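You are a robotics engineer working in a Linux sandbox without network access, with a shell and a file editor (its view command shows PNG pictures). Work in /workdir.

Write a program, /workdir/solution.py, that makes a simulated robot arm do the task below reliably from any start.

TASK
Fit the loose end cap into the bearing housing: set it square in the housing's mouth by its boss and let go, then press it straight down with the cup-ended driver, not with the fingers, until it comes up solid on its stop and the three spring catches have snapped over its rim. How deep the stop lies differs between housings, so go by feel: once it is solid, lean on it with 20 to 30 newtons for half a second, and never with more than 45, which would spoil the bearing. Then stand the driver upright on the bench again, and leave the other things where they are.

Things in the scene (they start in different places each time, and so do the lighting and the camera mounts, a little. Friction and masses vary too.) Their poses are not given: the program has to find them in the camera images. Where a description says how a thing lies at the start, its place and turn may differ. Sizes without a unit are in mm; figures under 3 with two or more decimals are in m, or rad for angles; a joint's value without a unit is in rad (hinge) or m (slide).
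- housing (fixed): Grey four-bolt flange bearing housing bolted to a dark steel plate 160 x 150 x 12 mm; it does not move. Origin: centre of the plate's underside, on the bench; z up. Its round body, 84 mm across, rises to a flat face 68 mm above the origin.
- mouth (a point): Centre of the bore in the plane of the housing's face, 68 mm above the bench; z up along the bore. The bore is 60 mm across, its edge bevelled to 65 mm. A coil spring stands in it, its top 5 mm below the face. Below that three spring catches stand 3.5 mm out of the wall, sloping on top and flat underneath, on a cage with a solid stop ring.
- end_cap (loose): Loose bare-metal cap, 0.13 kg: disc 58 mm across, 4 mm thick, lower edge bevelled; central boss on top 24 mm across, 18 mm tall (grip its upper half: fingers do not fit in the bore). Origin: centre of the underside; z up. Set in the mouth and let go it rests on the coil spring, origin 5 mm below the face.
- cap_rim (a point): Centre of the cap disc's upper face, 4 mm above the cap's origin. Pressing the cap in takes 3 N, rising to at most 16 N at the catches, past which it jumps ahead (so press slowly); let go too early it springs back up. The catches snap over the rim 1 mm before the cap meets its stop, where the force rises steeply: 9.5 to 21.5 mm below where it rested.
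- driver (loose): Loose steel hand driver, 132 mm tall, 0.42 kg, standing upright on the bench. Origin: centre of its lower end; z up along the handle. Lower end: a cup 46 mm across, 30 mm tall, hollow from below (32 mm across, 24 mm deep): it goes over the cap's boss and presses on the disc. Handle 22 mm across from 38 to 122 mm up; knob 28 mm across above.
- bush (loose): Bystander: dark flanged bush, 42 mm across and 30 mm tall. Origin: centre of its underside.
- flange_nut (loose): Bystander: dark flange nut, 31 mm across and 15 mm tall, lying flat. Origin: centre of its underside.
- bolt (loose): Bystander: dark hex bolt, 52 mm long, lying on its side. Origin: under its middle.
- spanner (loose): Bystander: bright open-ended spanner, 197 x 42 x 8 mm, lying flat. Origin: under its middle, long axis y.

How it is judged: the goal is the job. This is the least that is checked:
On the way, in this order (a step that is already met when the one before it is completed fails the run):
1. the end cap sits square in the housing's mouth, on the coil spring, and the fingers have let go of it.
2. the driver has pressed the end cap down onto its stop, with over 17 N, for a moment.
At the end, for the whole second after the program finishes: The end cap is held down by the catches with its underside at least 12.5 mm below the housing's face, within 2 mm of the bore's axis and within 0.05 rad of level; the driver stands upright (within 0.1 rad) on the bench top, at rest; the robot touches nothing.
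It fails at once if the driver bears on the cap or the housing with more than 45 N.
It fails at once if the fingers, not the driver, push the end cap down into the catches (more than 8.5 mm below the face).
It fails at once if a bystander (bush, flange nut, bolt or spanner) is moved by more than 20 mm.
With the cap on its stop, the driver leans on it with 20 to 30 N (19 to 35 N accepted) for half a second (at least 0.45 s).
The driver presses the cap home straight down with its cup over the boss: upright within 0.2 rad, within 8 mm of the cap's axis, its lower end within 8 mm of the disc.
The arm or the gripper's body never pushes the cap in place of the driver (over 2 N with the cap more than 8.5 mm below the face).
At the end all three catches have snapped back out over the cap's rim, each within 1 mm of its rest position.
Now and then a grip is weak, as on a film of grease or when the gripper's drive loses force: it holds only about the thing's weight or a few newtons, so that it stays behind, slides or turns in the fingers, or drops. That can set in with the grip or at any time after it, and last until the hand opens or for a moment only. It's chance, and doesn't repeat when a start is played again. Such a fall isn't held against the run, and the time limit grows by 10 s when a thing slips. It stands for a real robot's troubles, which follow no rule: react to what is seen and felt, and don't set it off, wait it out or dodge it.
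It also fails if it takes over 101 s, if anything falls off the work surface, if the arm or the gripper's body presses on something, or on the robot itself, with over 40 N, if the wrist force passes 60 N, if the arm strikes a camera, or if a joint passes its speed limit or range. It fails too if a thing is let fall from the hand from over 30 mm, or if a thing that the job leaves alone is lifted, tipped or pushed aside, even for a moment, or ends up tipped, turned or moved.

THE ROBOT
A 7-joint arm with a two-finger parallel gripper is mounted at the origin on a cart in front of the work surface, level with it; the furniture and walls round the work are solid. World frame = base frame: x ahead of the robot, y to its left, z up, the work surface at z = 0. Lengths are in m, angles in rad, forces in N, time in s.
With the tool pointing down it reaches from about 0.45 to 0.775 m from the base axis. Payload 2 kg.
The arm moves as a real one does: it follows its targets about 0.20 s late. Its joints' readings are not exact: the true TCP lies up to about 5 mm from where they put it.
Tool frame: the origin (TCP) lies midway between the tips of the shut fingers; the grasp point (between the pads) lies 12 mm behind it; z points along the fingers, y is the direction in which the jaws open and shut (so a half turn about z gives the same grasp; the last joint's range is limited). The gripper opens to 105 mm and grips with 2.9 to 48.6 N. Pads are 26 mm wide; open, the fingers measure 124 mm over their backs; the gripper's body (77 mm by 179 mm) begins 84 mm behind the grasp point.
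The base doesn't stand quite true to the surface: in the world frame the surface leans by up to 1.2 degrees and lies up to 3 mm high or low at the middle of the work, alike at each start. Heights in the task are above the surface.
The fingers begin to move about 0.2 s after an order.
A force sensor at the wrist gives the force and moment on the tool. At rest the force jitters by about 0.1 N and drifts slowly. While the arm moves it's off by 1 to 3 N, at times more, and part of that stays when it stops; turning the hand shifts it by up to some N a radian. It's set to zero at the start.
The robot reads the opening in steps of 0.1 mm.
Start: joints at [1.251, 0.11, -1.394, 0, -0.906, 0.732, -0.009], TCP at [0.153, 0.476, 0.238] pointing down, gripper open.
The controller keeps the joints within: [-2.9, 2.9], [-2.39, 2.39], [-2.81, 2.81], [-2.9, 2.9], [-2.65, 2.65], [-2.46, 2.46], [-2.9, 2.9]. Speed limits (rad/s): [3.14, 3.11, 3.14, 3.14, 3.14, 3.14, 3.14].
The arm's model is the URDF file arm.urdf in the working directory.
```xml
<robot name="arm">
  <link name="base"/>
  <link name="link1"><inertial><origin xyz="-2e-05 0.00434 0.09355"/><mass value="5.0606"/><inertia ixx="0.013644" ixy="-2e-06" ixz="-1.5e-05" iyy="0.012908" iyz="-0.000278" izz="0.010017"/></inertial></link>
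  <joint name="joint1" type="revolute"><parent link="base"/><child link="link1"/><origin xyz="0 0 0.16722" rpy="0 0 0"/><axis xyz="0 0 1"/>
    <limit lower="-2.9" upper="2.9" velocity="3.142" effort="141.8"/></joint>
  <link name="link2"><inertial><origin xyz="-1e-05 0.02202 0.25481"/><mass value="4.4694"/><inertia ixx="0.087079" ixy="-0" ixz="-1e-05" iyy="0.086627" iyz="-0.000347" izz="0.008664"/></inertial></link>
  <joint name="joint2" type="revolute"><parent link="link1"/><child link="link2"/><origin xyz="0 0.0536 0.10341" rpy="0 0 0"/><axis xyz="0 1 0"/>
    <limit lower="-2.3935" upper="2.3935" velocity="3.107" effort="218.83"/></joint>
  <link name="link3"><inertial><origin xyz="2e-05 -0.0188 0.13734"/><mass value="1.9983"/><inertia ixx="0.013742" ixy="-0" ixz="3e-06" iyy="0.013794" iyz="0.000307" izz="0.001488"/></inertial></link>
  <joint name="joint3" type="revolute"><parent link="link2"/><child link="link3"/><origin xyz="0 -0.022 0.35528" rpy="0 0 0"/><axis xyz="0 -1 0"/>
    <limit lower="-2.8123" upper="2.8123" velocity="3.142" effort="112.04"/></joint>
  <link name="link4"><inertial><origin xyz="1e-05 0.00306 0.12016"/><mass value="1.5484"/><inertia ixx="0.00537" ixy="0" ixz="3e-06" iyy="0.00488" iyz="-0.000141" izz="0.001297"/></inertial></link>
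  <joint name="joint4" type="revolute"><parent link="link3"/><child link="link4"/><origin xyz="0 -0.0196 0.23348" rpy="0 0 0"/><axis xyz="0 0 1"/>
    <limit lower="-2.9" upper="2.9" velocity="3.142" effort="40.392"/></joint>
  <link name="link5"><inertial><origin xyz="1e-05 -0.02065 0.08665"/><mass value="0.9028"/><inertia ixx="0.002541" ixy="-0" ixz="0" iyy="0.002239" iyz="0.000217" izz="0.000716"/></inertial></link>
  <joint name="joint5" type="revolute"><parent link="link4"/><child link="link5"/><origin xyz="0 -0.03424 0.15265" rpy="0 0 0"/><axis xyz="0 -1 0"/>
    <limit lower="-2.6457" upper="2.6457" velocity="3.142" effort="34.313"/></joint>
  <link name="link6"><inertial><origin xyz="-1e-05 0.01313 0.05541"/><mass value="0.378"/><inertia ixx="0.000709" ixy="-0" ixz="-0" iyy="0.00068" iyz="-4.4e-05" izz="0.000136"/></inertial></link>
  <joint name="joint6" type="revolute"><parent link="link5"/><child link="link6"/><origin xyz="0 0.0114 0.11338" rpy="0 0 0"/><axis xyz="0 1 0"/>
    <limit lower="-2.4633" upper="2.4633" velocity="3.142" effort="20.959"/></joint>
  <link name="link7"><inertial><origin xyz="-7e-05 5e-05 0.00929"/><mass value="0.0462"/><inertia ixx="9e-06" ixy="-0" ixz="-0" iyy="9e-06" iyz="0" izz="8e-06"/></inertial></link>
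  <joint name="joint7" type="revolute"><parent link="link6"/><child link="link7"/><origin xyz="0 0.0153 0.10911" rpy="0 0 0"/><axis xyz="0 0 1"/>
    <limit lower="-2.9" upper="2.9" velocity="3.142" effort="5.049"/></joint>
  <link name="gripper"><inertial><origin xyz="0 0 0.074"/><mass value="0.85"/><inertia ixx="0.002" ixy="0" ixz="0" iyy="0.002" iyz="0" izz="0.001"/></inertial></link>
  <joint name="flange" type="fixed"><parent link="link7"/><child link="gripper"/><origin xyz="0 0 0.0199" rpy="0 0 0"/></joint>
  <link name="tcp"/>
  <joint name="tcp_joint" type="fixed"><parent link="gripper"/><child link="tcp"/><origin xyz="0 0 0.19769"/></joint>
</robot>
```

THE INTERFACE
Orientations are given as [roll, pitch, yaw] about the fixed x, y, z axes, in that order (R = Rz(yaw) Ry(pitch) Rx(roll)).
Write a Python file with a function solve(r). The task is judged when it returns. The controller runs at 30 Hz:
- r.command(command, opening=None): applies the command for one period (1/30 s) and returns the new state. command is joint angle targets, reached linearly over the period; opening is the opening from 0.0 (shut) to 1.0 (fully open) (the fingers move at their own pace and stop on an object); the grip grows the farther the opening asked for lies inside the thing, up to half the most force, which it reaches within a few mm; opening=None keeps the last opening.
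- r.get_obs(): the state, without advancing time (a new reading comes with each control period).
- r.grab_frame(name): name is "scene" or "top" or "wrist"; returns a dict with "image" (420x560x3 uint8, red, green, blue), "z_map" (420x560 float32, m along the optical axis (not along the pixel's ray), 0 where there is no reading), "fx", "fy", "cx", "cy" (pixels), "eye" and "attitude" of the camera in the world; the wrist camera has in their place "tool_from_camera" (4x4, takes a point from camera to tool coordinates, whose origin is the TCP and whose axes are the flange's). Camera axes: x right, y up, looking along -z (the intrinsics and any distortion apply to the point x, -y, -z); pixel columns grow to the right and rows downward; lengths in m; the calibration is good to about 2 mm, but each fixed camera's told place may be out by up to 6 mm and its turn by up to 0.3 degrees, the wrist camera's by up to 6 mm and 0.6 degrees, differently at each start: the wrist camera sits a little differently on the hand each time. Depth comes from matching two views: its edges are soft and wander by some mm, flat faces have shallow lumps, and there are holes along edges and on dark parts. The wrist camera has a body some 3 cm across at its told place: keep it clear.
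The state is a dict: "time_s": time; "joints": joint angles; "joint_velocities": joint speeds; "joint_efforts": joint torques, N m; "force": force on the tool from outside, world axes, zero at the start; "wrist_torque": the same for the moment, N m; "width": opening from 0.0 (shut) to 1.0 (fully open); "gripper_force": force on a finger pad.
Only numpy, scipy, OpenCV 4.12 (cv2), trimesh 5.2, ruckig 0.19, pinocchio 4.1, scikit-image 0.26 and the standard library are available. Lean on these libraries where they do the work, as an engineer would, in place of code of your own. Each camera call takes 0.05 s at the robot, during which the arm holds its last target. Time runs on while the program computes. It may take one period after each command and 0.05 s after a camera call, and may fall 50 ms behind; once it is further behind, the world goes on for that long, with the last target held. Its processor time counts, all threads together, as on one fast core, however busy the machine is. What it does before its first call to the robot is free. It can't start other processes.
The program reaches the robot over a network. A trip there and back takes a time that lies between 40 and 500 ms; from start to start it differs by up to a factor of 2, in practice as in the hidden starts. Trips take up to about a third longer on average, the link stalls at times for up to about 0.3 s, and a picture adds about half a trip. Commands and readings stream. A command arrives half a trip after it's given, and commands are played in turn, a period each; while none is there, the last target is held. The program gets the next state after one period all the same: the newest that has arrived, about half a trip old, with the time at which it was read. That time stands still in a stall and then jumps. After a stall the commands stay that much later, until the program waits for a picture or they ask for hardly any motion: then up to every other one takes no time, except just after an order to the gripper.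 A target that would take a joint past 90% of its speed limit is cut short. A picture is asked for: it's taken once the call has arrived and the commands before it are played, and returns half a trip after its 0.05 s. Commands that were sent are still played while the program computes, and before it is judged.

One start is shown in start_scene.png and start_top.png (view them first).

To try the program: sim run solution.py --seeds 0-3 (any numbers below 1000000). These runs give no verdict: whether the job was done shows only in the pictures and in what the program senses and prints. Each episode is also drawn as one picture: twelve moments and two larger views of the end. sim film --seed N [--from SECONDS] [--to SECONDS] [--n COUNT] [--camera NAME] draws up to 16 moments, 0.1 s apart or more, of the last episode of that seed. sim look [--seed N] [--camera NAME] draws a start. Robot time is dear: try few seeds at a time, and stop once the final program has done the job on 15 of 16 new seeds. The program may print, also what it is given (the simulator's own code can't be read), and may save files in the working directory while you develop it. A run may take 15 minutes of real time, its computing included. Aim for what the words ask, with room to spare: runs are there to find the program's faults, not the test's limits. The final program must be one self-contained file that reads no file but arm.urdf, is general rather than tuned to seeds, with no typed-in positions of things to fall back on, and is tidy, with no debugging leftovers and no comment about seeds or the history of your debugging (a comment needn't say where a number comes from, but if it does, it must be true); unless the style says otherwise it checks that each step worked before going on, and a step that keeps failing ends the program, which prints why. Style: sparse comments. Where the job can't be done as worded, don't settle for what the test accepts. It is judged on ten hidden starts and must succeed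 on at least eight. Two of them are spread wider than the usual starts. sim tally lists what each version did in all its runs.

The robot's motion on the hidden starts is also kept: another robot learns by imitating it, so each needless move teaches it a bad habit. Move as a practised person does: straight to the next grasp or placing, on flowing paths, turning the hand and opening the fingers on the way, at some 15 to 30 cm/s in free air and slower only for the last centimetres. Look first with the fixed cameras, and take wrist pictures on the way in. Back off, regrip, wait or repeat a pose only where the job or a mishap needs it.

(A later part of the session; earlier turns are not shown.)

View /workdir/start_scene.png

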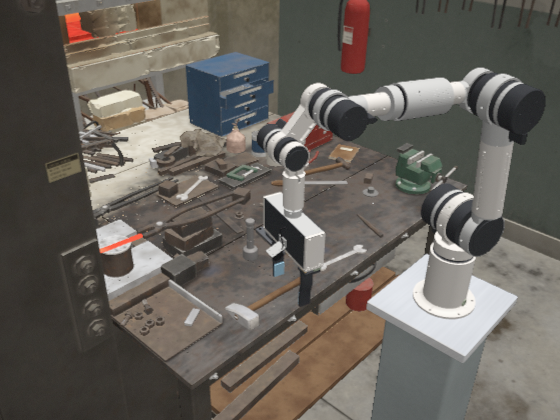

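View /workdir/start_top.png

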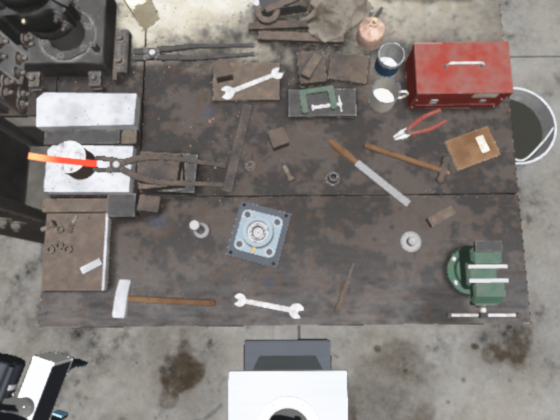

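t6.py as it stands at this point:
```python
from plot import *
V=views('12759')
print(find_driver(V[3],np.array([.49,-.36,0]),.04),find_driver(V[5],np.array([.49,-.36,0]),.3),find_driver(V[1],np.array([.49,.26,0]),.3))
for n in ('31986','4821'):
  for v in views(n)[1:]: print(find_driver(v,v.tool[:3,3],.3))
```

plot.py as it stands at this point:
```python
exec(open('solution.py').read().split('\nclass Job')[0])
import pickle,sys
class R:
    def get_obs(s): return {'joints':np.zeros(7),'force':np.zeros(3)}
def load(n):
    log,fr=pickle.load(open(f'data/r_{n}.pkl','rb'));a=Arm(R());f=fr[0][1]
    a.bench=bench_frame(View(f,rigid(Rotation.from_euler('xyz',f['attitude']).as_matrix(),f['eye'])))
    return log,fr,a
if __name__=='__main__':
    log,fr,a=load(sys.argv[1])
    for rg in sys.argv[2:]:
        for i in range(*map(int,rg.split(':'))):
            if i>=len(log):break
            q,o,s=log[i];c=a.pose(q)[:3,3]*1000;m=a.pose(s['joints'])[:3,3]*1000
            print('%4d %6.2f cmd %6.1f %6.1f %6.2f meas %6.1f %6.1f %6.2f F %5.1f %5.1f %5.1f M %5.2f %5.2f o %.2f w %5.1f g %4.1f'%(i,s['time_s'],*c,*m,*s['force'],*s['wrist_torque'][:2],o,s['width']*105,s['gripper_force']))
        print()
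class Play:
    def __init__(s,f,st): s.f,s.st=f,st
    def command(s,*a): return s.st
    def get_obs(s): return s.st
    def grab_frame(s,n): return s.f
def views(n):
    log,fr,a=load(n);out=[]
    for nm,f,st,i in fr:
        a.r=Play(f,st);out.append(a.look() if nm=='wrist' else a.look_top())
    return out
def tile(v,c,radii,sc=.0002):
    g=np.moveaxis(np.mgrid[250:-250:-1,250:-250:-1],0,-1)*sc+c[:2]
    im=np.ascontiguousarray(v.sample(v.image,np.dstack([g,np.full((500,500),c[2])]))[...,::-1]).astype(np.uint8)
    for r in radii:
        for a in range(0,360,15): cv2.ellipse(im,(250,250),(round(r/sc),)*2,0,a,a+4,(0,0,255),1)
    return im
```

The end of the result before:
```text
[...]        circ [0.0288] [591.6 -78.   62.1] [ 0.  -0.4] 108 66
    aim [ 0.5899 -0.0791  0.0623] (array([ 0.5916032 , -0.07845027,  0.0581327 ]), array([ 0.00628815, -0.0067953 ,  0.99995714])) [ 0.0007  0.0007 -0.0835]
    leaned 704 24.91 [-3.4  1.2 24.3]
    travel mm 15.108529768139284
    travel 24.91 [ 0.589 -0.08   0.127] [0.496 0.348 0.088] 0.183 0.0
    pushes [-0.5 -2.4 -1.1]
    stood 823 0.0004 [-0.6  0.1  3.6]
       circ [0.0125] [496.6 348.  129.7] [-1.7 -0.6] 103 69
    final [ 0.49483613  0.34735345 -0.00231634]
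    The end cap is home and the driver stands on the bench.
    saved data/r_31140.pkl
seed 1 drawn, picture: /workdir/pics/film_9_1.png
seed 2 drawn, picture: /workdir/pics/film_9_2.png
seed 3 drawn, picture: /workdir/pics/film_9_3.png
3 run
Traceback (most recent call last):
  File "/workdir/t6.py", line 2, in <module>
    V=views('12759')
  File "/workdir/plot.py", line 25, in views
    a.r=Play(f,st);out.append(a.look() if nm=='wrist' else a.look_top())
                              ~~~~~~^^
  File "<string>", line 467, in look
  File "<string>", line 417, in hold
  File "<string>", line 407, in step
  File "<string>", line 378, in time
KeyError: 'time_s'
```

```bash
cd /workdir; sed -i "s/'force':np.zeros(3)}/'force':np.zeros(3),'time_s':0}/" plot.py; python t6.py | grep -v circ
cat > g.py <<'E'
from plot import *
ims=[]
for n in sys.argv[1:]:
    log,fr,a=load(n)
    t=np.array([s['time_s'] for q,o,s in log]);C=np.array([a.pose(q)[:3,3] for q,o,s in log]);M=np.array([a.pose(s['joints'])[:3,3] for q,o,s in log]);F=np.array([s['force'] for q,o,s in log])
    W=np.array([s['width']*105 for q,o,s in log]);G=np.array([s['gripper_force'] for q,o,s in log])
    im=np.full((420,1800,3),255,np.uint8);sx=1400/max(35,t[-1])
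    for k in range(0,int(t[-1])+1): cv2.line(im,(int(k*sx),0),(int(k*sx),420),(235,)*3 if k%5 else (200,)*3)
    for f in (0,10,20,30): cv2.line(im,(0,340-f*10),(1400,340-f*10),(200,200,200))
    def pl(x,y,c): cv2.polylines(im,[np.c_[x,y].astype(np.int32)],False,c,1,cv2.LINE_AA)
    pl(t*sx,340-F[:,2]*10,(0,0,255));pl(t*sx,340-np.linalg.norm(F[:,:2],axis=1)*10,(200,0,200));pl(t*sx,340-M[:,2]*1300,(255,0,0));pl(t*sx,340-W*3,(0,160,0));pl(t*sx,340-G*10,(0,200,200))
    v=np.array([np.linalg.norm(M[min(i+2,len(t)-1)]-M[max(i-2,0)])/max(t[min(i+2,len(t)-1)]-t[max(i-2,0)],.03) for i in range(len(t))]);pl(t*sx,340-v*1000,(0,0,0))
    pl(1600-M[:,1]*400,200-M[:,2]*700,(255,0,0));pl(1600-M[:,1]*400,470-M[:,0]*400,(0,0,0))
    cv2.putText(im,n,(5,410),0,.6,(0,0,0));ims.append(im)
    Q=np.array([q for q,o,s in log]);print(n,Q.min(0).round(2),Q.max(0).round(2))
cv2.imwrite('m.png',np.vstack(ims))
E
python g.py 30041 15802 31140; python plot.py 15802 510:640:3
```

View /workdir/m.png

```text
mount [ 0.00066542 -0.00221067 -0.00541249]
[ 0.48914387 -0.36013782 -0.0025854 ] [ 0.48900869 -0.35929773 -0.00207716] None
mount [-0.00102304 -0.00064154  0.00395793]
None
None
None
None
[0.69378229 0.25829296 0.00734372]
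[0.69257774 0.25955268 0.00755569]
mount [-0.00331926 -0.00196639  0.00151362]
None
None
None
None
[ 0.47772959 -0.23030664 -0.00466196]
[ 0.4773225  -0.23100153 -0.00432178]
30041 [-0.6  -0.39 -2.04 -0.   -0.96  0.51 -0.26] [ 1.25  0.46 -1.39  0.02 -0.63  0.73  0.16]
15802 [-0.46 -0.29 -1.95 -0.   -0.95  0.5  -0.19] [ 1.25  0.48 -1.39  0.02 -0.64  0.73  0.15]
31140 [-0.44 -0.28 -1.94 -0.01 -0.95  0.5  -0.64] [ 1.25  0.46 -1.2   0.01 -0.64  0.73  0.19]
 510  18.86 cmd  502.7   77.8 143.59 meas  503.3   77.8 146.28 F   0.2  -0.6  -1.9 M -0.24 -0.01 o 0.00 w  21.4 g 24.3
 513  18.96 cmd  502.7   77.8 142.99 meas  503.4   77.9 145.65 F   0.5  -0.3  -1.2 M -0.17 -0.07 o 0.00 w  21.4 g 24.3
 516  18.97 cmd  502.7   77.8 142.39 meas  503.5   77.9 145.60 F   0.5  -0.3  -1.3 M -0.18 -0.07 o 0.00 w  21.4 g 24.3
 519  19.17 cmd  502.7   77.8 142.39 meas  503.5   77.9 144.54 F   0.2  -0.5   2.5 M -0.19 -0.08 o 0.00 w  21.4 g 24.3
 522  19.26 cmd  502.7   77.8 141.82 meas  503.5   77.9 144.27 F   0.1  -0.7   3.6 M -0.19 -0.07 o 0.00 w  21.4 g 24.3
 525  19.36 cmd  502.7   77.8 141.30 meas  503.5   77.9 143.94 F   0.3  -0.4   4.0 M -0.18 -0.11 o 0.00 w  21.4 g 24.3
 528  19.44 cmd  502.7   77.8 140.79 meas  503.4   77.9 143.48 F   0.6  -0.5   4.3 M -0.15 -0.15 o 0.00 w  21.4 g 24.3
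 531  19.53 cmd  502.7   77.8 140.29 meas  503.4   77.9 142.97 F   0.7  -0.4   5.0 M -0.14 -0.19 o 0.00 w  21.4 g 24.3
 534  19.65 cmd  502.7   77.8 139.82 meas  503.4   77.9 142.35 F   0.7  -0.4   5.6 M -0.12 -0.20 o 0.00 w  21.4 g 24.3
 537  19.74 cmd  502.7   77.8 139.36 meas  503.4   77.9 141.90 F   0.5  -0.3   3.9 M -0.14 -0.23 o 0.00 w  21.4 g 24.3
 540  19.86 cmd  502.7   77.8 138.86 meas  503.1   77.9 140.84 F   1.2  -0.0  -1.1 M -0.01 -0.31 o 0.00 w  21.4 g 24.3
 543  19.96 cmd  502.7   77.8 138.44 meas  502.0   77.7 139.54 F   0.3  -1.0  -0.5 M -0.40 -0.12 o 0.00 w  21.4 g 24.3
 546  20.05 cmd  502.7   77.8 138.09 meas  501.8   77.7 139.04 F   0.3  -0.4  -1.0 M -0.14 -0.12 o 0.00 w  21.4 g 24.3
 549  20.16 cmd  502.7   77.8 137.74 meas  501.9   77.7 138.90 F  -0.1  -0.4  -0.3 M -0.17 -0.01 o 0.00 w  21.4 g 24.3
 552  20.27 cmd  502.7   77.8 137.39 meas  501.9   77.7 138.54 F  -0.2  -0.3  -0.4 M -0.17 -0.01 o 0.00 w  21.4 g 24.3
 555  20.35 cmd  502.7   77.8 137.04 meas  502.0   77.7 138.16 F  -0.6  -0.6  -0.2 M -0.15  0.12 o 0.00 w  21.4 g 24.3
 558  20.47 cmd  502.7   77.8 136.70 meas  502.1   77.7 138.08 F  -1.5  -0.2   2.4 M -0.15  0.32 o 0.00 w  21.4 g 24.3
 561  20.57 cmd  502.7   77.8 136.39 meas  502.3   77.7 138.03 F  -2.2  -0.2   5.8 M -0.11  0.48 o 0.00 w  21.4 g 24.3
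 564  20.64 cmd  502.7   77.8 136.12 meas  502.4   77.7 138.02 F  -2.9  -0.1   7.7 M -0.10  0.65 o 0.00 w  21.4 g 24.3
 567  20.77 cmd  502.7   77.8 135.90 meas  502.4   77.8 137.99 F  -3.3  -0.1  10.0 M -0.10  0.73 o 0.00 w  21.4 g 24.3
 570  20.86 cmd  502.7   77.8 135.71 meas  502.5   77.8 137.98 F  -3.9  -0.1  11.5 M -0.09  0.82 o 0.00 w  21.4 g 24.3
 573  20.93 cmd  502.7   77.8 135.55 meas  502.5   77.8 137.97 F  -3.9   0.1  12.6 M -0.08  0.87 o 0.00 w  21.4 g 24.3
 576  21.05 cmd  502.7   77.8 135.41 meas  502.5   77.8 137.96 F  -4.4   0.1  14.2 M -0.09  0.94 o 0.00 w  21.4 g 24.3
 579  21.16 cmd  502.7   77.8 135.30 meas  502.5   77.8 137.95 F  -4.7   0.1  15.1 M -0.08  0.98 o 0.00 w  21.4 g 24.3
 582  21.26 cmd  502.7   77.8 135.20 meas  502.5   77.8 137.94 F  -4.9   0.1  16.1 M -0.07  1.04 o 0.00 w  21.4 g 24.3
 585  21.36 cmd  502.7   77.8 135.11 meas  502.5   77.8 137.93 F  -5.2   0.0  16.9 M -0.07  1.09 o 0.00 w  21.4 g 24.3
 588  21.47 cmd  502.7   77.8 135.02 meas  502.6   77.8 137.93 F  -5.3   0.1  17.4 M -0.08  1.08 o 0.00 w  21.4 g 24.3
 591  21.56 cmd  502.7   77.8 134.93 meas  502.6   77.8 137.92 F  -5.4   0.1  17.9 M -0.08  1.11 o 0.00 w  21.4 g 24.3
 594  21.65 cmd  502.7   77.8 134.90 meas  502.6   77.8 137.92 F  -5.6  -0.0  18.4 M -0.07  1.15 o 0.00 w  21.4 g 24.3
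 597  21.75 cmd  502.7   77.8 134.90 meas  502.6   77.8 137.92 F  -5.6   0.1  18.9 M -0.08  1.18 o 0.00 w  21.4 g 24.3
 600  21.85 cmd  502.7   77.8 134.90 meas  502.6   77.8 137.91 F  -5.6   0.0  19.4 M -0.07  1.19 o 0.00 w  21.4 g 24.3
 603  21.96 cmd  502.7   77.8 134.90 meas  502.6   77.8 137.91 F  -5.7   0.1  19.5 M -0.06  1.20 o 0.00 w  21.4 g 24.3
 606  22.06 cmd  502.7   77.8 134.90 meas  502.6   77.8 137.91 F  -5.6   0.1  19.4 M -0.05  1.21 o 0.00 w  21.4 g 24.3
 609  22.17 cmd  502.7   77.8 135.35 meas  502.6   77.8 137.91 F  -5.7  -0.0  19.5 M -0.06  1.20 o 0.00 w  21.4 g 24.3
 612  22.25 cmd  502.7   77.8 138.76 meas  502.6   77.8 137.91 F  -5.7   0.0  19.6 M -0.07  1.20 o 0.00 w  21.4 g 24.3
 615  22.35 cmd  502.7   77.8 146.36 meas  502.6   77.8 137.91 F  -5.7   0.0  19.6 M -0.07  1.20 o 0.00 w  21.4 g 24.3
 618  22.46 cmd  502.7   77.8 158.01 meas  502.6   77.8 137.91 F  -5.8  -0.0  19.7 M -0.05  1.20 o 0.00 w  21.4 g 24.3
 621  22.55 cmd  502.6   78.0 170.73 meas  502.6   77.8 137.90 F  -4.8  -0.2  18.3 M -0.14  1.02 o 0.00 w  21.4 g 24.3
 624  22.65 cmd  501.5   81.6 177.63 meas  502.6   77.8 138.65 F  -0.2  -0.9  -0.9 M -0.21 -0.04 o 0.00 w  21.4 g 24.3
 627  22.75 cmd  497.9   93.1 180.57 meas  500.6   77.8 145.69 F  -0.1  -0.5  -6.6 M -0.06 -0.27 o 0.00 w  21.4 g 24.3
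 630  22.87 cmd  492.0  111.7 182.41 meas  501.6   78.3 161.82 F  -0.6  -0.4  -4.5 M -0.03  0.05 o 0.00 w  21.4 g 24.3
 633  22.97 cmd  484.3  136.2 183.50 meas  502.3   81.8 172.55 F  -0.2  -1.3  -5.1 M -0.13 -0.07 o 0.00 w  21.4 g 24.3
 636  23.06 cmd  475.9  162.9 183.93 meas  499.5   90.1 177.58 F   0.2  -1.4  -5.3 M -0.15 -0.02 o 0.00 w  21.4 g 24.3
 639  23.15 cmd  467.5  189.6 183.94 meas  494.7  104.4 180.28 F  -0.2  -1.6  -4.0 M -0.15  0.01 o 0.00 w  21.4 g 24.3
```

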